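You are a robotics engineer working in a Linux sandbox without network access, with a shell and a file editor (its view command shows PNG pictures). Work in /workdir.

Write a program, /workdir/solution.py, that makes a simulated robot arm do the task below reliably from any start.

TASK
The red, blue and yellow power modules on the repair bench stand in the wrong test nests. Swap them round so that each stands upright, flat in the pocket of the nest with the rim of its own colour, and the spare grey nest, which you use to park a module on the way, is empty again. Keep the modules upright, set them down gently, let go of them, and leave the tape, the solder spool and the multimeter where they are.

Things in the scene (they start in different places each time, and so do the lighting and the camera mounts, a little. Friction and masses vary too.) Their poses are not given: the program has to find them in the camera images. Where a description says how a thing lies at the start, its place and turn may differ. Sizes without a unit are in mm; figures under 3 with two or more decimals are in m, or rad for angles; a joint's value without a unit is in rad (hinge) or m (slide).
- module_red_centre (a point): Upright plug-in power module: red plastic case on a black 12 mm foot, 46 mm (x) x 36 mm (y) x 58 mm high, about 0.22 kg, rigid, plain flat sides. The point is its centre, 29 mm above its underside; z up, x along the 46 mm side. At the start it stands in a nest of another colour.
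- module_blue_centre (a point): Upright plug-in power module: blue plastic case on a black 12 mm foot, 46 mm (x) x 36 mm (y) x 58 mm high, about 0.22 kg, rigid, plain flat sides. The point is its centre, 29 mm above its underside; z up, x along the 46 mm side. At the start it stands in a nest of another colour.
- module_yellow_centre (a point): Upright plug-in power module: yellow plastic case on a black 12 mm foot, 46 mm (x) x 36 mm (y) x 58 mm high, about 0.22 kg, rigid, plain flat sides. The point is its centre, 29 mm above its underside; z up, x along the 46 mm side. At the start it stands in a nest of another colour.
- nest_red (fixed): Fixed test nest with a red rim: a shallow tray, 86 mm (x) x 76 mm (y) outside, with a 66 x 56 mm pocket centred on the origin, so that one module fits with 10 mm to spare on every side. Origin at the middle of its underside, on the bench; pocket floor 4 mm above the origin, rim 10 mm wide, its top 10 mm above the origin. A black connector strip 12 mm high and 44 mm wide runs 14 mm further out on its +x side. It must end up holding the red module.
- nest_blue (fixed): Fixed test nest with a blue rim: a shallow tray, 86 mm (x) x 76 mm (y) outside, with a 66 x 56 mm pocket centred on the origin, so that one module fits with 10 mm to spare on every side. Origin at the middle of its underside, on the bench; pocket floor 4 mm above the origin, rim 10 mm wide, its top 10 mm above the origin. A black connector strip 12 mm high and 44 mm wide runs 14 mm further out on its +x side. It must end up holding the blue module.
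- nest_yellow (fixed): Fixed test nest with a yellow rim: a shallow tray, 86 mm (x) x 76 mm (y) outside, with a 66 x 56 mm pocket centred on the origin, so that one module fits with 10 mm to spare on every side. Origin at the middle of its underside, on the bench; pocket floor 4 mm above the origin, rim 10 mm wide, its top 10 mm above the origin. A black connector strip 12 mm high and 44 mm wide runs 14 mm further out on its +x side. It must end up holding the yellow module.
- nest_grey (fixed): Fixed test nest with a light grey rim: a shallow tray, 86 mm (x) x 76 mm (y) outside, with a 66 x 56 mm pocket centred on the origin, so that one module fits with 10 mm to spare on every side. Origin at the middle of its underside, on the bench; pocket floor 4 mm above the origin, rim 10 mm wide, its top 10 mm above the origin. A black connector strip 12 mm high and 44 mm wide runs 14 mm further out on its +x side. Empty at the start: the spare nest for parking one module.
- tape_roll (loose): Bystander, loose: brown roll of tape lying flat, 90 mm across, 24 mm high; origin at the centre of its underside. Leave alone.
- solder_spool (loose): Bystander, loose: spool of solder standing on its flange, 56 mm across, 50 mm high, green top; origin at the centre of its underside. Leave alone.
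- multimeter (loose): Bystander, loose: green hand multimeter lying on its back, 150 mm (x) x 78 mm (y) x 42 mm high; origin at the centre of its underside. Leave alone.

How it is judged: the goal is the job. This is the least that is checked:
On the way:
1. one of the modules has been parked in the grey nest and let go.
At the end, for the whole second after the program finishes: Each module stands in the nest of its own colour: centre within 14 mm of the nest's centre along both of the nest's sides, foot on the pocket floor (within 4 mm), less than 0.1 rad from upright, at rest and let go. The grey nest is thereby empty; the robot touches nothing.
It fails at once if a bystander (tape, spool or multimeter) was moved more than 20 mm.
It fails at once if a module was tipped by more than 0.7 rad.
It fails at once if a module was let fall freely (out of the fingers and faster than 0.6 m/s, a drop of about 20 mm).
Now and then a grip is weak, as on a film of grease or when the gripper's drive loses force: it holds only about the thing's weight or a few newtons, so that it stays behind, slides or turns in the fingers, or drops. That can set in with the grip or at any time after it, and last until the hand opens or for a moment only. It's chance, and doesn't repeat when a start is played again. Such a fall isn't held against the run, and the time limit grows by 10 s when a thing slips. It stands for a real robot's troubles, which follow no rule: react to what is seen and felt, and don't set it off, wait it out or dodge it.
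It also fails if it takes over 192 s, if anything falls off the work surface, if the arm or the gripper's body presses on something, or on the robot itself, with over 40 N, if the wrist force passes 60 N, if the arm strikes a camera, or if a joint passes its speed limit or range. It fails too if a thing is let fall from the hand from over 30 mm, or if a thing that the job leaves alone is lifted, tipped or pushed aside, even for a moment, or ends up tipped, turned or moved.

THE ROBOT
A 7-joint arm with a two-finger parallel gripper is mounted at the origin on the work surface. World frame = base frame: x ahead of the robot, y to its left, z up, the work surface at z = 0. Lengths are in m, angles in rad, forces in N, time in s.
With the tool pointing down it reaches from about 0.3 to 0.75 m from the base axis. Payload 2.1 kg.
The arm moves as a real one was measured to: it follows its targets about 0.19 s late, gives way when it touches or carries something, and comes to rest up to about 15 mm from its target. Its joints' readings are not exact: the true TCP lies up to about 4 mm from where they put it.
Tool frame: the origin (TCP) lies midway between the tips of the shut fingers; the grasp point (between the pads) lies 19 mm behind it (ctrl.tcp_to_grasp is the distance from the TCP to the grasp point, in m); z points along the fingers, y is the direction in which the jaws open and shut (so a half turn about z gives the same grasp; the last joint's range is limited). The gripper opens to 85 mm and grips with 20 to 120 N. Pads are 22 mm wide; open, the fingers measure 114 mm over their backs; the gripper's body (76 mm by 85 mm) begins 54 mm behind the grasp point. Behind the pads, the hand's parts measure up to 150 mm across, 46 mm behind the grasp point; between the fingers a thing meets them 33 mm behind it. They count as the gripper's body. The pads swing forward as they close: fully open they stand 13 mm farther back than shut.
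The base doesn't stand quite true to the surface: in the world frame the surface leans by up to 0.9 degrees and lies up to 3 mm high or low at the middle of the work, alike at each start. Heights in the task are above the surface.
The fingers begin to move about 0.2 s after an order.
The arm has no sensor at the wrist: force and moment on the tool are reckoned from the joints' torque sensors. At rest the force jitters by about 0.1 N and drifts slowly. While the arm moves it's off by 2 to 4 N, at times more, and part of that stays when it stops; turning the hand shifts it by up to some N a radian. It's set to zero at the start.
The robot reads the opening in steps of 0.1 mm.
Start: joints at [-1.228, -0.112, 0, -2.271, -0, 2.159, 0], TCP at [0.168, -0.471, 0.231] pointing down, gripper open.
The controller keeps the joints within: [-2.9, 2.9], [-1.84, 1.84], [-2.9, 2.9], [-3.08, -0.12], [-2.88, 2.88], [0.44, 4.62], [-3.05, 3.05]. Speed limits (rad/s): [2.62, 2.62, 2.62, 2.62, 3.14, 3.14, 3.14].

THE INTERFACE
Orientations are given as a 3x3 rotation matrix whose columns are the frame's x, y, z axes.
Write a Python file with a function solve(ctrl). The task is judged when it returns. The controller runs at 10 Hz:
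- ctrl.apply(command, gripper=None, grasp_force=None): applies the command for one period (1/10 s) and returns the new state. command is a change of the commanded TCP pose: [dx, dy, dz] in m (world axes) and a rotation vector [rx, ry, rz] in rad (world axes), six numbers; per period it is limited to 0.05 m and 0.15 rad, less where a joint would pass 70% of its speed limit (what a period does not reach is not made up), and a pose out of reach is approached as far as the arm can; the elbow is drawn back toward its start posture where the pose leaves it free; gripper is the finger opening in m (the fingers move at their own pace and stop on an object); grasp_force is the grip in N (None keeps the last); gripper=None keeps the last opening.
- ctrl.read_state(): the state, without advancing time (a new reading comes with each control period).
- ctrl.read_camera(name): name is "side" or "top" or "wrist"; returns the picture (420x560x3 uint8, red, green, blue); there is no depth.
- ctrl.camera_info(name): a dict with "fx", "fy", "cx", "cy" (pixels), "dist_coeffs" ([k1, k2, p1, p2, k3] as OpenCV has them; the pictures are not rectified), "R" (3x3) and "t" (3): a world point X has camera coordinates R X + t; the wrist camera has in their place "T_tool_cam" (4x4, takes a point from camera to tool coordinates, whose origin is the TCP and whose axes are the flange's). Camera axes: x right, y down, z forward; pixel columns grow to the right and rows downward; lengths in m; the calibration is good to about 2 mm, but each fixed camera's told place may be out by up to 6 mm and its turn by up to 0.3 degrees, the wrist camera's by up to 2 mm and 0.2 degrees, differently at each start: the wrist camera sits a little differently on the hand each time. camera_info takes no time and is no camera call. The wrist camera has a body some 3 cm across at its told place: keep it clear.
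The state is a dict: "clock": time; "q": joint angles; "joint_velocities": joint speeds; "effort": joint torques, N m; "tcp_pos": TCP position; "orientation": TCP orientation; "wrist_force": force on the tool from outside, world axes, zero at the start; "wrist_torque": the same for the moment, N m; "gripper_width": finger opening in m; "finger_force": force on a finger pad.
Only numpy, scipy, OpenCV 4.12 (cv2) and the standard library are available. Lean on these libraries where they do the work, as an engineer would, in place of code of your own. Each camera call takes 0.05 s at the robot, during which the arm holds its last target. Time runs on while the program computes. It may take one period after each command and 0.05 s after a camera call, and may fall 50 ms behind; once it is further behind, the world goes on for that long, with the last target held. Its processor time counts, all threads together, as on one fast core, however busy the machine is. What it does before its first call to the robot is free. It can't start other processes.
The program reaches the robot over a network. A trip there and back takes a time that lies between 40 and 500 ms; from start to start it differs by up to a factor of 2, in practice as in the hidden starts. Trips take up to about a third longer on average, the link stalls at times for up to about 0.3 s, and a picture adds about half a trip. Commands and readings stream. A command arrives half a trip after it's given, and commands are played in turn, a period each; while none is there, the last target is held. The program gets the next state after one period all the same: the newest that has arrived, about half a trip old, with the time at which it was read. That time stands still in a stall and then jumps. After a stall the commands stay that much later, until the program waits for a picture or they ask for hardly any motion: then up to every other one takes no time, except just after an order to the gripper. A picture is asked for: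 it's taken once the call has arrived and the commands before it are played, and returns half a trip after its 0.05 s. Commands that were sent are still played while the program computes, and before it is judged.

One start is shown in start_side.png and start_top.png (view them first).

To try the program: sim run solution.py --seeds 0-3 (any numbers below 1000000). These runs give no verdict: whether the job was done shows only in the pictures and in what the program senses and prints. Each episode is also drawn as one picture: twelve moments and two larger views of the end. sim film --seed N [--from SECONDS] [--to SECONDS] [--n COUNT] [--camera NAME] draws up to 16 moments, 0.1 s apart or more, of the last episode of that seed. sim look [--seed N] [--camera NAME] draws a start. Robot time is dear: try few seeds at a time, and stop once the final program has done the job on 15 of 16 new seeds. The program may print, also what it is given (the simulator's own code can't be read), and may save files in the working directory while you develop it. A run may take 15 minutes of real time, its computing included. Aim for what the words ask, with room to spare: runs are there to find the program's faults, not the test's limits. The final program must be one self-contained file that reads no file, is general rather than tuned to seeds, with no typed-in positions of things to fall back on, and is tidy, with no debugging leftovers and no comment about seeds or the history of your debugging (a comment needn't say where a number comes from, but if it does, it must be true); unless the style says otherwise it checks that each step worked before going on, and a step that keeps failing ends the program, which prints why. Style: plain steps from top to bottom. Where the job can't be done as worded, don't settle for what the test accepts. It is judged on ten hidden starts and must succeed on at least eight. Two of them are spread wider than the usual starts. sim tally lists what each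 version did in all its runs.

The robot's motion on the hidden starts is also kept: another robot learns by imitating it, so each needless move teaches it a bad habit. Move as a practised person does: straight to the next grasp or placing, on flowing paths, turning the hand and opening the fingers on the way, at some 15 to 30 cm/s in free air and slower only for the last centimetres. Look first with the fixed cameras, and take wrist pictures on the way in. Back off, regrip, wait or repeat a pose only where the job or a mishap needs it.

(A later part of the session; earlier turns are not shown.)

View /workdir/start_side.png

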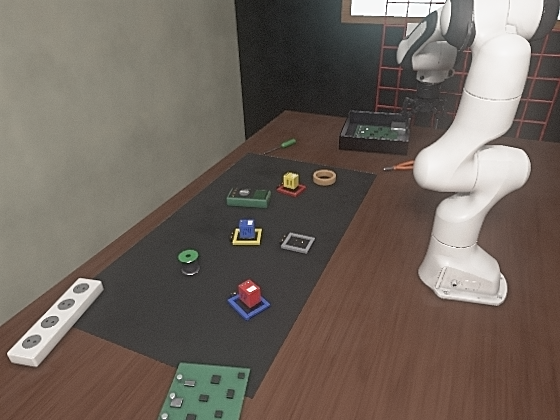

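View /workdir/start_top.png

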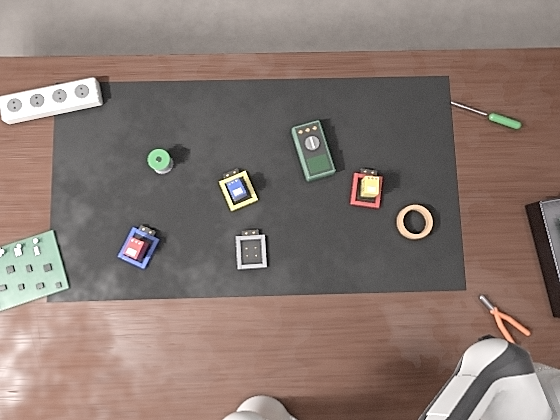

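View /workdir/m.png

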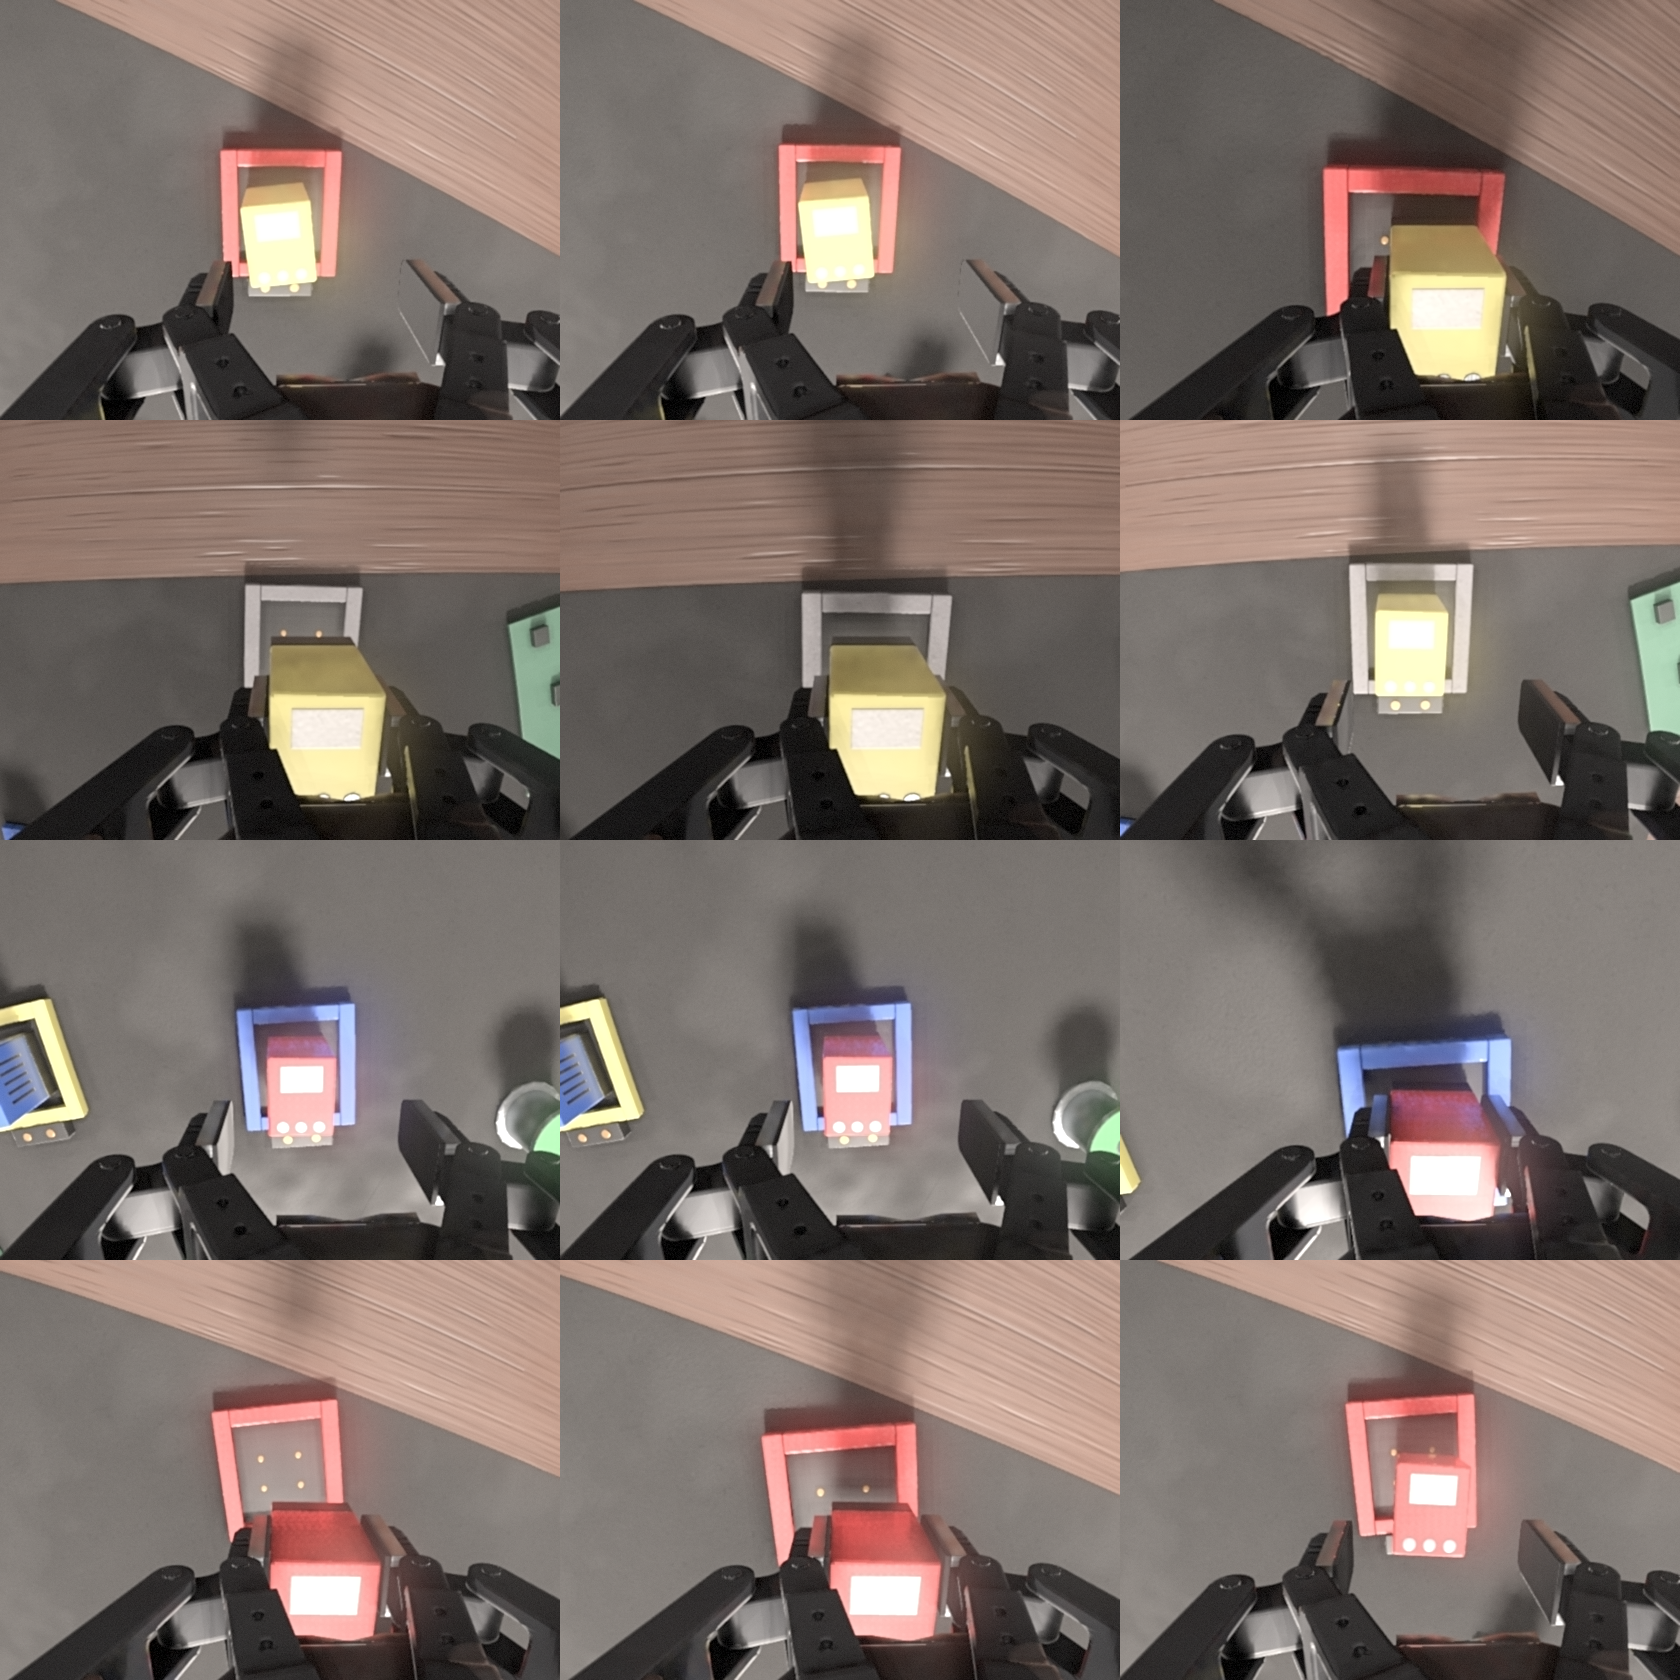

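```bash
cd /workdir; cat > kin.py <<'E'
import numpy as np
from scipy.spatial.transform import Rotation as Rot
DH=[(0,.333,0),(0,0,-1),(0,.316,1),(.0825,0,1),(-.0825,.384,-1),(0,0,1),(.088,0,1)]
def frames(q):
    T=np.eye(4);o=[]
    for (a,d,al),t in zip(DH,q):
        al*=np.pi/2;c,s,ca,sa=np.cos(t),np.sin(t),np.cos(al),np.sin(al)
        T=T@np.array([[c,-s,0,a],[s*ca,c*ca,-sa,-d*sa],[s*sa,c*sa,ca,d*ca],[0,0,0,1]]);o.append(T)
    return o
E
python3 - <<'E'
import pickle,numpy as np
from kin import *
np.set_printoptions(precision=4,suppress=True,linewidth=200)
log,pics,N,M=pickle.load(open('data/run1.pkl','rb'))
def TT(s):
    T=np.eye(4);T[:3,:3]=s['orientation'];T[:3,3]=s['tcp_pos'];return T
for k in (0,100):
    s=log[k][1];E=np.linalg.inv(frames(s['q'])[-1])@TT(s);print(E)
q0=log[0][1]['q'].copy();q=q0.copy();Q=[]
for c,s in log:
    Rc=Rot.from_euler('z',c[3]).as_matrix()@np.diag([1,-1,-1])
    for it in range(10):
        F=frames(q);T=F[-1]@E
        J=np.array([np.r_[np.cross(f[:3,2],T[:3,3]-f[:3,3]),f[:3,2]] for f in F]).T
        e=np.r_[c[:3]-T[:3,3],Rot.from_matrix(Rc@T[:3,:3].T).as_rotvec()];P=np.linalg.pinv(J)
        q=q+P@e+(np.eye(7)-P@J)@(q0-q)*.3*(it<7)
    Q.append(q)
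Q=np.array(Q);t=np.array([s['clock'] for c,s in log]);Qm=np.array([s['q'] for c,s in log])
np.set_printoptions(precision=1)
for k in range(1,len(log)):
    if t[k]-t[k-1]>.35: print(round(t[k],1),(Qm[k]-Q[k])*1e3,(log[k][1]['tcp_pos']-log[k][0][:3])*1e3,log[k][1]['joint_velocities']*1e3,Qm[k][2].round(3))
for c,s in log[215:]:
    Rc=Rot.from_euler('z',c[3]).as_matrix()@np.diag([1,-1,-1])
    print('%.2f'%s['clock'],c[:3]*1e3,(s['tcp_pos']-c[:3])*1e3,Rot.from_matrix(s['orientation']@Rc.T).as_rotvec()*57.3,s['wrist_force'],'%.1f %.0f'%(s['gripper_width']*1e3,s['finger_force'])) if int(s['clock']*10)%3==0 else 0
import matplotlib
E
```

```text
[[ 1.     -0.     -0.     -0.    ]
 [-0.      1.     -0.     -0.    ]
 [ 0.      0.      1.      0.2804]
 [ 0.      0.      0.      1.    ]]
[[ 1.     -0.     -0.     -0.    ]
 [ 0.      1.     -0.     -0.    ]
 [ 0.      0.      1.      0.2804]
 [ 0.      0.      0.      1.    ]]
3.7 [ 99.1  -3.9 -99.2  -3.  -28.6 -14.4  39.4] [-4.   1.8  0.3] [  4.1   1.3  -8.1  -2.1   0.    5.  -17.8] 0.194
5.2 [ 150.1   -3.9 -152.4   -3.   -28.6  -14.2   36.9] [-3.5  2.1  0.7] [ 27.4  -0.6 -27.1  -4.3   2.6   0.3   0.5] 0.141
8.8 [ 448.8  -28.8 -419.1   -7.6  190.1    0.4 -142.4] [-2.  -0.6  2.3] [ 5.8 -3.  -5.7 -0.1 -0.6 -2.2  0.4] 0.05
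12.3 [ 240.4  -45.4 -244.3  -40.3  103.7   38.7  -91.1] [-6.4 -5.8 -5.6] [ 112.4   72.6 -126.    59.7   -7.1  -14.2   19.6] 0.59
14.8 [ 413.9  -51.9 -406.9  -23.6  191.6   20.1 -146.6] [ -4.4 -10.7  -7.4] [ 46.    2.7 -41.4   1.2  14.3   0.5  -4.1] 0.264
19.8 [ 770.6  -46.5 -770.7   -9.5  145.6   30.9  -97.6] [ 4.5 -2.5 -2.9] [ 7.1  0.9 -6.3  0.8  5.7 -9.9 -3.3] 0.063
22.8 [ 656.9  -57.2 -675.8  -34.4  256.3   43.3 -168.4] [-2.7 -6.8 -1.2] [-16.1  15.7  18.7  18.8   0.1  -4.7   2.3] -0.133
24.3 [ 620.3  -56.3 -637.4  -32.2  256.3   42.4 -168.4] [-2.8 -4.3 -1.5] [-17.1  -1.1  14.5  -2.1  -1.2  -2.6  -1.7] -0.094
27.8 [ 440.7  -48.8 -435.9  -23.2  346.1   19.8 -228.8] [-5.7 -4.7  0.2] [-7.8 -0.2  5.2 -1.3 -3.   1.6 -0.7] -0.037
31.3 [ 562.6   36.5 -577.    22.6  -85.3  -14.6   83.2] [-0.4 -1.7 -7.5] [-24.5  -0.8  14.9   1.1  -0.8   4.9 -48.4] -0.277
33.9 [ 540.3    6.2 -537.1    2.6   18.8  -13.5   -4.7] [-5.5 -0.6 -3.9] [-14.1  -0.2  12.7  -1.4   2.   -2.9  -2. ] -0.141
38.9 [ 329.9   20.9 -339.5    6.4  -53.8   20.9   42.5] [ 4.7 -3.1 -2.7] [ -4.7 -15.1   5.3   3.   -2.9 -20.3   1.8] -0.04
25.56 [558. 132.  25.] [-6.4 -5.7 20.9] [-0.8  0.6 -0.5] [ 2.2  4.4 -0.8] 64.9 0
25.88 [558. 132.  25.] [-7.5 -6.  -0. ] [-0.8  0.7 -0.5] [2.1 5.5 0.1] 64.9 0
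26.15 [558. 132.  25.] [-6.8 -5.6 -0.3] [-0.7  0.6 -0.5] [ 1.7  4.8 -0.2] 64.9 0
26.48 [558. 132.  25.] [-6.6 -5.2 -0.1] [-0.6  0.6 -0.6] [ 2.1  4.8 -0.5] 64.9 0
26.76 [558. 132.  25.] [-6.6 -4.9 -0.2] [-0.5  0.6 -0.6] [ 2.1  4.3 -0.5] 43.1 0
27.06 [558. 132.  25.] [-5.8 -4.7  0.2] [-0.4  0.6 -0.6] [1.4 4.4 0.1] 35.4 51
28.25 [558. 132.  52.] [ -5.7  -4.7 -26.8] [-0.3  0.6 -0.7] [0.4 3.9 1.5] 35.4 51
28.53 [558.  132.   96.1] [ -5.3  -4.4 -70.6] [-0.2  0.5 -0.7] [ 1.3  4.  -3.9] 35.4 51
28.80 [558. 132. 110.] [ -0.5  -2.  -67.9] [-0.   0.2 -0.6] [ 2.5  3.8 -4.1] 35.4 51
29.14 [553.2 123.2 110. ] [  7.1   8.3 -17. ] [ 0.4 -0.2 -1.5] [ 3.2  5.9 -3.1] 35.4 51
29.45 [528.6  77.9 110. ] [30.6 53.1 -7.9] [ 0.4 -0.1 -5.6] [ 1.4  4.7 -3.3] 35.4 51
29.76 [484.8  -3.1 110. ] [ 68.1 118.8 -11.8] [  0.1   0.7 -11.6] [ 1.7  5.3 -3.2] 35.4 51
30.03 [435.1 -94.6 110. ] [ 93.9 158.9 -13. ] [ -0.2   1.6 -15.6] [ 2.2  5.4 -2.3] 35.4 51
30.33 [ 396.6 -165.6  110. ] [ 87.8 138.7 -11.7] [ -0.1   1.8 -14.8] [ 2.   6.3 -2.1] 35.4 51
30.64 [ 379.5 -197.2  110. ] [50.1 76.1 -9.6] [ 0.2  1.8 -9.7] [ 0.3  6.4 -3.2] 35.4 51
31.57 [ 378.  -200.   107.1] [-0.1 -1.  -4.7] [ 0.7  1.3 -1.2] [ 0.3  5.1 -2.4] 35.4 51
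31.87 [ 378. -200.   85.] [ 0.1 -0.7 17.4] [ 0.7  1.3 -1.1] [-0.2  5.4 -2.2] 35.4 51
32.17 [ 378.  -200.    62.9] [-1.4 -0.4 35.3] [ 0.4  1.  -0.9] [-0.1  6.1 -1.2] 35.4 51
32.46 [ 378. -200.   60.] [-4.6 -0.8 16.8] [-0.1  1.  -0.5] [ 0.4  6.7 -0.2] 35.4 51
32.70 [ 378. -200.   60.] [-5.6 -0.6 -0.2] [-0.1  1.3 -0.5] [ 0.2  5.5 -1.1] 35.4 51
32.79 [ 378. -200.   60.] [-5.9 -0.5 -3. ] [-0.1  1.4 -0.4] [ 0.1  6.1 -1.7] 35.4 51
33.05 [ 378. -200.   60.] [-5.7 -0.7 -3.8] [-0.2  1.4 -0.5] [ 0.2  5.9 -1. ] 35.4 51
33.37 [ 378. -200.   60.] [-5.6 -0.7 -3.9] [-0.1  1.3 -0.5] [ 0.   5.8 -1.1] 35.4 51
33.92 [ 378. -200.   60.] [-5.5 -0.6 -3.9] [-0.1  1.3 -0.5] [-0.3  5.8 -1.4] 35.4 51
34.24 [ 378.  -200.    57.7] [-5.5 -0.5 -1.6] [-0.1  1.3 -0.5] [-0.2  5.7 -1.4] 35.4 51
34.56 [ 378.  -200.    50.6] [-5.3 -0.5  5.5] [-0.1  1.3 -0.5] [-0.4  5.7 -1.2] 35.4 51
34.85 [ 378. -200.   40.] [-4.8 -0.8 14.8] [-0.1  1.2 -0.5] [ 0.5  5.8 -1.3] 35.4 51
35.13 [ 378.  -200.    29.4] [-4.8 -1.  18.3] [-0.2  1.2 -0.4] [ 0.4  7.  -0.3] 35.4 51
35.48 [ 378.  -200.    22.3] [-5.1 -0.8 12.8] [-0.2  1.2 -0.4] [-6.8  7.7 20.2] 35.4 53
35.77 [ 378. -200.   20.] [-3.1 -2.1 14.8] [-0.3  0.7 -0.3] [-3.5  7.4  9.2] 35.4 52
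36.08 [ 378. -200.   20.] [-1.6 -2.9 14.6] [-0.4  0.3 -0.3] [-3.9  7.7 11.6] 35.4 52
36.38 [ 378. -200.   20.] [-1.2 -3.1 14.5] [-0.4  0.2 -0.3] [-4.5  7.8 12. ] 35.4 52
36.67 [ 378. -200.   20.] [-1.2 -3.1 14.5] [-0.3  0.2 -0.4] [-4.5  7.6 11.8] 35.4 52
36.98 [ 378. -200.   20.] [-1.5 -2.7 12.4] [-0.3  0.3 -0.3] [-0.   6.3  2.2] 46.2 0
37.23 [ 378. -200.   20.] [-4.4 -0.5  1.3] [-0.1  0.8 -0.2] [ 1.1  5.8 -0.4] 64.9 0
37.55 [ 378.  -200.    25.2] [-4.6 -0.5 -4.9] [-0.1  0.8 -0.2] [ 1.7  6.  -0.1] 64.9 0
37.87 [ 378. -200.   65.] [ -4.5  -0.4 -44.7] [-0.   0.8 -0.2] [ 1.5  6.1 -0.3] 64.9 0
38.16 [ 378.  -200.   104.8] [ -1.6  -1.8 -80.9] [-0.2  0.4 -0.3] [ 1.3  6.7 -1.5] 64.9 0
Traceback (most recent call last):
  File "<stdin>", line 25, in <module>
ModuleNotFoundError: No module named 'matplotlib'
```

```bash
cd /workdir; cat > solution.py <<'E'
"""Swap three power modules into the nests of their own colour, by way of the grey nest.

The top camera gives the layout. A wrist picture on the way in to each grasp and each
placing gives the exact poses, and the descent corrects the arm's own offset as it goes.
Poses are 4x4 matrices; those of nests and modules have their origin in the underside.
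"""
import itertools

import cv2
import numpy as np
from scipy.optimize import least_squares
from scipy.spatial.transform import Rotation

COLOURS = ("red", "blue", "yellow")
SPARE = "grey"

# Boxes as (low corner, high corner), each in its thing's own frame.
MODULE = np.array([[-0.023, -0.018, 0.000], [0.023, 0.018, 0.058]])
CASE = np.array([[-0.023, -0.018, 0.012], [0.023, 0.018, 0.058]])
RIM = np.array([[-0.043, -0.038, 0.004], [0.043, 0.038, 0.010]])
POCKET = np.array([[-0.033, -0.028, 0.004], [0.033, 0.028, 0.010]])
FINGER = np.array([[-0.012, -0.008, -0.060], [0.012, 0.008, 0.000]])
FLOOR = POCKET[0, 2]
MODULE_HEIGHT = MODULE[1, 2]
SPOOL_HEIGHT = 0.050

DT = 0.1
SPEED = 0.28          # in free air
TURN_RATE = 1.0
GRASP_HEIGHT = 0.020  # TCP above a gripped module's underside
LOOK_HEIGHT = 0.090   # TCP above the bench for a wrist picture
SEARCH_HEIGHT = 0.170
OPENING = 0.068
GRIP_FORCE = 60.0
TRIES = 5


class Failure(Exception):
    """A step that can't be done; ends the program."""


# ---------------------------------------------------------------- geometry

def pose(position, rotvec=(0, 0, 0)):
    T = np.eye(4)
    T[:3, :3] = Rotation.from_rotvec(rotvec).as_matrix()
    T[:3, 3] = position
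    return T


def transform(T, points):
    return points @ T[:3, :3].T + T[:3, 3]


def yaw_of(T):
    return np.arctan2(T[1, 0], T[0, 0])


def tilt_of(T):
    return np.arccos(min(1.0, abs(T[2, 2])))


def turned(T, degrees):
    """Copies of a pose, turned about its own z axis."""
    return [T @ pose((0, 0, 0), (0, 0, np.radians(a))) for a in degrees]


def corners(box):
    return np.array(list(itertools.product(*box.T)))


def ease(t):
    """Smooth step from 0 to 1."""
    return 0.5 - 0.5 * np.cos(np.pi * np.clip(t, 0, 1))


GRASP = pose((0, 0, GRASP_HEIGHT), (np.pi, 0, 0))  # the tool in a module's frame


# ---------------------------------------------------------------- vision

def colour_map(image, colour):
    """How strongly each pixel shows a colour, from 0 to 1."""
    r, g, b = cv2.split(image.astype(np.float32))
    high, low = np.maximum(np.maximum(r, g), b), np.minimum(np.minimum(r, g), b)
    if colour == SPARE:
        return np.clip((low - 1.5 * (high - low)) / 230, 0, 1)
    if colour == "red":
        excess, full = r - g - np.maximum(g - b, 0.5 * (b - g)), 0.40
    elif colour == "blue":
        excess, full = b - np.maximum(r, g), 0.30
    elif colour == "yellow":
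        excess, full = np.minimum(r, g) - b - np.abs(r - g), 0.28
    else:
        excess, full = g - np.maximum(r, b), 0.20
    return np.clip(excess / (high + 25) / full, 0, 1) * np.sqrt(high / 255)


def outline(box, eye):
    """Points on the outline of CASE or RIM as seen from `eye`, in the thing's frame.

    Each comes with a second point along its edge and a third on the coloured side.
    """
    facing = [eye < box[0], eye > box[1]]
    edges = []
    for a, b in ((0, 1), (0, 2), (1, 2)):
        for i, j in itertools.product((0, 1), repeat=2):
            if facing[i][a] != facing[j][b]:
                ends = box.copy()
                ends[:, a], ends[:, b] = box[i, a], box[j, b]
                edges.append((ends, np.sign(np.round(box.mean(0) - ends.mean(0), 6))))
    if box is RIM:
        for a, i in itertools.product((0, 1), repeat=2):
            wall_seen = (eye[a] < POCKET[i, a]) == bool(i)
            ends = POCKET.copy()
            ends[:, a], ends[:, 2] = POCKET[i, a], POCKET[0 if wall_seen else 1, 2]
            edges.append((ends, np.eye(3)[a] * (2 * i - 1)))
    triples = []
    for (start, end), inward in edges:
        length = np.linalg.norm(end - start)
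        along = (end - start) / length
        points = start + np.outer(np.arange(0.003, length - 0.0029, 0.002), along)
        triples.append([points, points + 0.001 * along, points + 0.001 * inward])
    return np.concatenate(triples, axis=1)


class View:
    """One picture together with the pose of the camera that took it."""

    def __init__(self, image, info, tool=None):
        self.image = image
        self.focal = np.array([info["fx"], info["fy"]])
        self.centre = np.array([info["cx"], info["cy"]])
        self.K = np.array([[info["fx"], 0, info["cx"]], [0, info["fy"], info["cy"]], [0, 0, 1]])
        self.distortion = np.asarray(info["dist_coeffs"], float)
        if tool is None:
            self.from_world = np.eye(4)
            self.from_world[:3, :3], self.from_world[:3, 3] = info["R"], info["t"]
        else:
            self.from_world = np.linalg.inv(tool @ info["T_tool_cam"])
        self.eye = np.linalg.inv(self.from_world)[:3, 3]
        self.maps = {}

    def map(self, colour):
        if colour not in self.maps:
            self.maps[colour] = colour_map(self.image, colour)
        return self.maps[colour]

    def project(self, T, points):
        seen = transform(self.from_world @ T, points).reshape(-1, 3)
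        pixels = cv2.projectPoints(seen, np.zeros(3), np.zeros(3), self.K, self.distortion)[0]
        return pixels.reshape(*points.shape[:-1], 2)

    def on_plane(self, pixels, z):
        """The world points at height z that are seen at these pixels."""
        flat = cv2.undistortPoints(np.reshape(pixels, (-1, 1, 2)).astype(float), self.K, self.distortion)
        rays = np.c_[flat[:, 0], np.ones(len(flat))] @ self.from_world[:3, :3]
        return self.eye + rays * (z - self.eye[2]) / rays[:, 2:]

    def hull(self, T, points):
        return cv2.convexHull(self.project(T, points).astype(np.float32))[:, 0]

    def cover(self, boxes):
        """Mask of what the (pose, box) pairs hide."""
        mask = np.zeros(self.image.shape[:2], np.uint8)
        for T, box in boxes:
            cv2.fillConvexPoly(mask, np.int32(self.hull(T, corners(box))), 1)
        return cv2.dilate(mask, np.ones((7, 7), np.uint8))

    def search(self, colour, box, guesses, radius, hidden=None):
        """Slide each guessed pose over the bench to where its silhouette fits; best first."""
        middle = box.mean(0)
        place = transform(guesses[0], middle)
        per_metre = self.focal[0] / transform(self.from_world, place)[2]
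        zoom = min(1.0, 500 / per_metre)
        half, reach, band = (int(round(d * per_metre * zoom)) for d in (0.075, radius, 0.008))
        pixel = self.project(guesses[0], middle)
        strength = self.map(colour)
        if hidden is not None:
            strength = np.where(hidden, np.median(strength[::8, ::8]), strength)
        warp = np.c_[np.eye(2) * zoom, half + reach - pixel * zoom]
        area = cv2.warpAffine(strength, warp, (2 * (half + reach) + 1,) * 2)

        def draw(T, points):
            polygon = (self.hull(T, points) - self.project(T, middle)) * zoom + half
            fine = np.zeros((4 * (2 * half + 1),) * 2, np.float32)
            cv2.fillConvexPoly(fine, np.int32(polygon * 4 + 2), 1)
            return cv2.resize(fine, None, fx=0.25, fy=0.25, interpolation=cv2.INTER_AREA)

        found = []
        for T in guesses:
            shape = draw(T, corners(box))
            if box is RIM:
                shape -= draw(T, corners(POCKET)[1::2])
            around = cv2.dilate(shape, np.ones((2 * band + 1,) * 2, np.uint8)) - shape
            match = cv2.matchTemplate(area, shape / shape.sum() - around / around.sum(), cv2.TM_CCORR)
            _, score, _, best = cv2.minMaxLoc(match)
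            old = transform(T, middle)
            new = self.on_plane(pixel + (np.array(best) - reach) / zoom, old[2])[0]
            found.append((score, pose(new - old) @ T))
        return sorted(found, key=lambda item: -item[0])

    def fit(self, colour, box, guess, freedom, hidden=None, spans=(6, 3, 2)):
        """Fit a thing's outline to the colour's edges, sought within `spans` pixels in turn.

        `freedom` says how far the guess may be out, along and about the thing's own axes.
        Returns the pose and the share of the visible outline that lies on an edge.
        """
        freedom = np.asarray(freedom, float)
        axes = np.diag(freedom)[:, freedom > 0]
        strength = cv2.GaussianBlur(self.map(colour), (0, 0), 0.7)
        free = np.ones(strength.shape, np.uint8) if hidden is None else 1 - hidden

        def moved(x):
            step = axes @ x
            return guess @ pose(step[:3], step[3:])

        x = np.zeros(axes.shape[1])
        for span in spans:
            T = moved(x)
            triples = outline(box, transform(np.linalg.inv(T), self.eye))
            at, ahead, inside = self.project(T, triples)
            normal = (ahead - at)[:, ::-1] * (1, -1)
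            normal /= np.linalg.norm(normal, axis=1, keepdims=True)
            normal[np.sum(normal * (inside - at), axis=1) > 0] *= -1
            visible = cv2.remap(free, np.float32(at[None]), None, cv2.INTER_NEAREST)[0] > 0
            steps = np.arange(-span - 1, span + 1.01, 0.25)
            probes = np.float32(at[:, None] + normal[:, None] * steps[:, None])
            profile = cv2.remap(strength, probes, None, cv2.INTER_CUBIC)
            fall = profile[:, :-8] - profile[:, 8:]
            sharp = visible & (fall.max(axis=1) > 0.06)
            if sharp.sum() < 15:
                return guess, 0.0
            edge = probes[np.arange(len(at)), fall.argmax(axis=1) + 4][sharp]
            points, normal = triples[0][sharp], normal[sharp]

            def misses(x):
                return np.sum((self.project(moved(x), points) - edge) * normal, axis=1)

            x = least_squares(lambda x: np.r_[misses(x), x], x, loss="cauchy",
                              f_scale=span / 3, max_nfev=8, ftol=1e-3).x
        return moved(x), np.sum(np.abs(misses(x)) < 1.2) / visible.sum()
E
cat > tv.py <<'E'
import pickle,time,cv2,numpy as np
from solution import *
def drawfit(im,v,T,box,col=(0,255,0),k=2):
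    for p in v.project(T,outline(box,transform(np.linalg.inv(T),v.eye))[0]): cv2.circle(im,tuple(np.int32(np.round((p+.5)*k-.5))),1,col,-1)
def P(T): return np.r_[T[:3,3]*1e3,Rotation.from_matrix(T[:3,:3]).as_euler('xyz',degrees=True)].round(1)
def TT(s):
    T=np.eye(4);T[:3,:3]=s['orientation'];T[:3,3]=s['tcp_pos'];return T
np.set_printoptions(suppress=True,linewidth=200)
if __name__=='__main__':
    log,pics,N,M=pickle.load(open('data/run1.pkl','rb'))
    v=View(*pics[0][1:3]);t=time.process_time()
    for c in N:
        s,T=v.search(c,RIM,turned(pose((.53,0,0)),range(-90,90,10)),.5)[0]
        r=[v.fit(c,RIM,G,(.01,.01,0,0,0,.2),spans=(2,1.5)) for G in turned(T,(0,90))];N[c]=r[0][0];print(c,s,P(T),P(N[c]),r[0][1],r[1][1])
    print(time.process_time()-t)
    out=[]
    for k,(n,img,i,s) in enumerate(pics[1:]):
        c,src,dst=[('yellow','red','grey'),('red','blue','red')][k//6]
        tool=TT(s);v=View(img,i,tool);im=cv2.resize(img[...,::-1],None,fx=2,fy=2,interpolation=cv2.INTER_CUBIC);t=time.process_time()
        nc=src if n in 'abc' else dst
        fing=[(tool@pose((0,sg*(s['gripper_width']/2+.008),0)),FINGER) for sg in (1,-1)]
        if n in 'abf':
            sc,T=v.search(c,CASE,turned(N[nc]@pose((0,0,.004)),range(-20,21,10)),.03)[0]
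            T,q=v.fit(c,CASE,T,(.01,.01,.005,0,0,.2),v.cover(fing))
        else:
            T,q=v.fit(c,CASE,tool@np.linalg.inv(GRASP),(.005,.002,.005,0,.05,0),spans=(12,6,3,2));sc=0
            print('   held',P(GRASP@np.linalg.inv(tool)@T))
        h=v.cover(fing+[(T,MODULE)])
        sn,U=v.search(nc,RIM,[N[nc]],.025,h)[0];U,qn=v.fit(nc,RIM,U,(.01,.01,.01,0,0,.2),h)
        print(n,P(T),round(sc,2),round(q,2),'|',P(U),round(sn,2),round(qn,2),round(time.process_time()-t,3))
        drawfit(im,v,T,CASE);drawfit(im,v,U,RIM,(255,255,0));out.append(im[240:800,350:850])
    cv2.imwrite('m.png',np.vstack([np.hstack(out[i:i+4]) for i in range(0,12,4)]))
E
OMP_NUM_THREADS=1 OPENBLAS_NUM_THREADS=1 python3 tv.py
```

View /workdir/m.png

```text
red 0.437522828578949 [ 378.8 -201.5   -0.     0.     0.    30. ] [ 377.4 -203.1   -0.     0.     0.    25.6] 0.6148148148148148 0.6481481481481481
blue 0.4062512516975403 [562.7 135.   -0.    0.    0.  -10. ] [565.9 136.3  -0.    0.    0.   -6. ] 0.6259259259259259 0.5370370370370371
yellow 0.2827449440956116 [534.4 -59.6  -0.    0.    0.   10. ] [536.  -59.6  -0.    0.    0.    9.2] 0.5962962962962963 0.5333333333333333
grey 0.395815908908844 [363.7 351.5  -0.    0.    0.    0. ] [365.3 350.8  -0.    0.    0.   -2.6] 1.0 0.4925925925925926
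0.41989153300000004
a [ 386.9 -207.5    5.2    0.     0.    35.6] 0.37 0.67 | [ 383.9 -208.4    8.1    0.     0.    28.1] 0.37 0.73 0.082
b [ 385.1 -209.9    7.6    0.     0.    36.1] 0.38 0.64 | [ 382.8 -210.1    8.6    0.     0.    27.5] 0.37 0.77 0.08
   held [-1.8  0.  -1.9  0.   1.9  0. ]
c [ 374.4 -201.4    5.4    0.2    1.8   30. ] 0 0.36 | [ 384.3 -207.3    3.9    0.     0.    27.7] 0.35 0.75 0.066
   held [ 10.2  -0.1  -2.2  -0.  -12.3  -0. ]
d [369.7 344.5  82.1   0.8 -12.    0.5] 0 0.43 | [376.  345.8  -7.4   0.    0.   -1.3] 0.18 0.89 0.097
   held [  9.9  -0.3  -2.    0.  -11.2  -0. ]
e [371.3 338.7  30.5  -1.1 -10.5   0.5] 0 0.42 | [373.6 341.9  -4.9   0.    0.   -1. ] 0.15 0.69 0.088
f [370.5 338.    8.1   0.    0.   -0.7] 0.35 0.66 | [373.7 339.7   4.1   0.    0.   -0.6] 0.28 0.88 0.071
a [570.3 119.3   3.5   0.    0.   -4.9] 0.32 0.59 | [571.8 119.6   3.6   0.    0.   -3.4] 0.4 0.74 0.087
b [569.  120.3   4.1   0.    0.   -5.1] 0.32 0.55 | [570.9 120.6   3.    0.    0.   -3.3] 0.42 0.73 0.074
   held [ 2.3  0.  -5.7  0.   1.2  0. ]
c [554.3 126.9  -0.5  -0.3   1.8  -6.7] 0 0.24 | [561.6 124.    0.7   0.    0.   -2.8] 0.12 0.39 0.057
   held [ 3.4  0.3 -4.9 -0.   0.1 -0. ]
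d [ 380.  -199.8   77.5    1.2    1.1   22.5] 0 0.28 | [ 381.6 -212.7    9.9    0.     0.    28.3] 0.23 0.55 0.036
   held [ 5.1  0.4 -5.4  0.  -1.4 -0. ]
e [ 376.4 -198.2   30.5    0.5   -0.2   23.5] 0 0.28 | [ 383.2 -208.7    6.6    0.     0.    27.8] 0.25 0.66 0.042
f [ 354.2 -210.6  -10.7    0.     0.    13.7] 0.28 0.43 | [ 382.9 -208.7   13.3    0.     0.    27.6] 0.17 0.47 0.049
```

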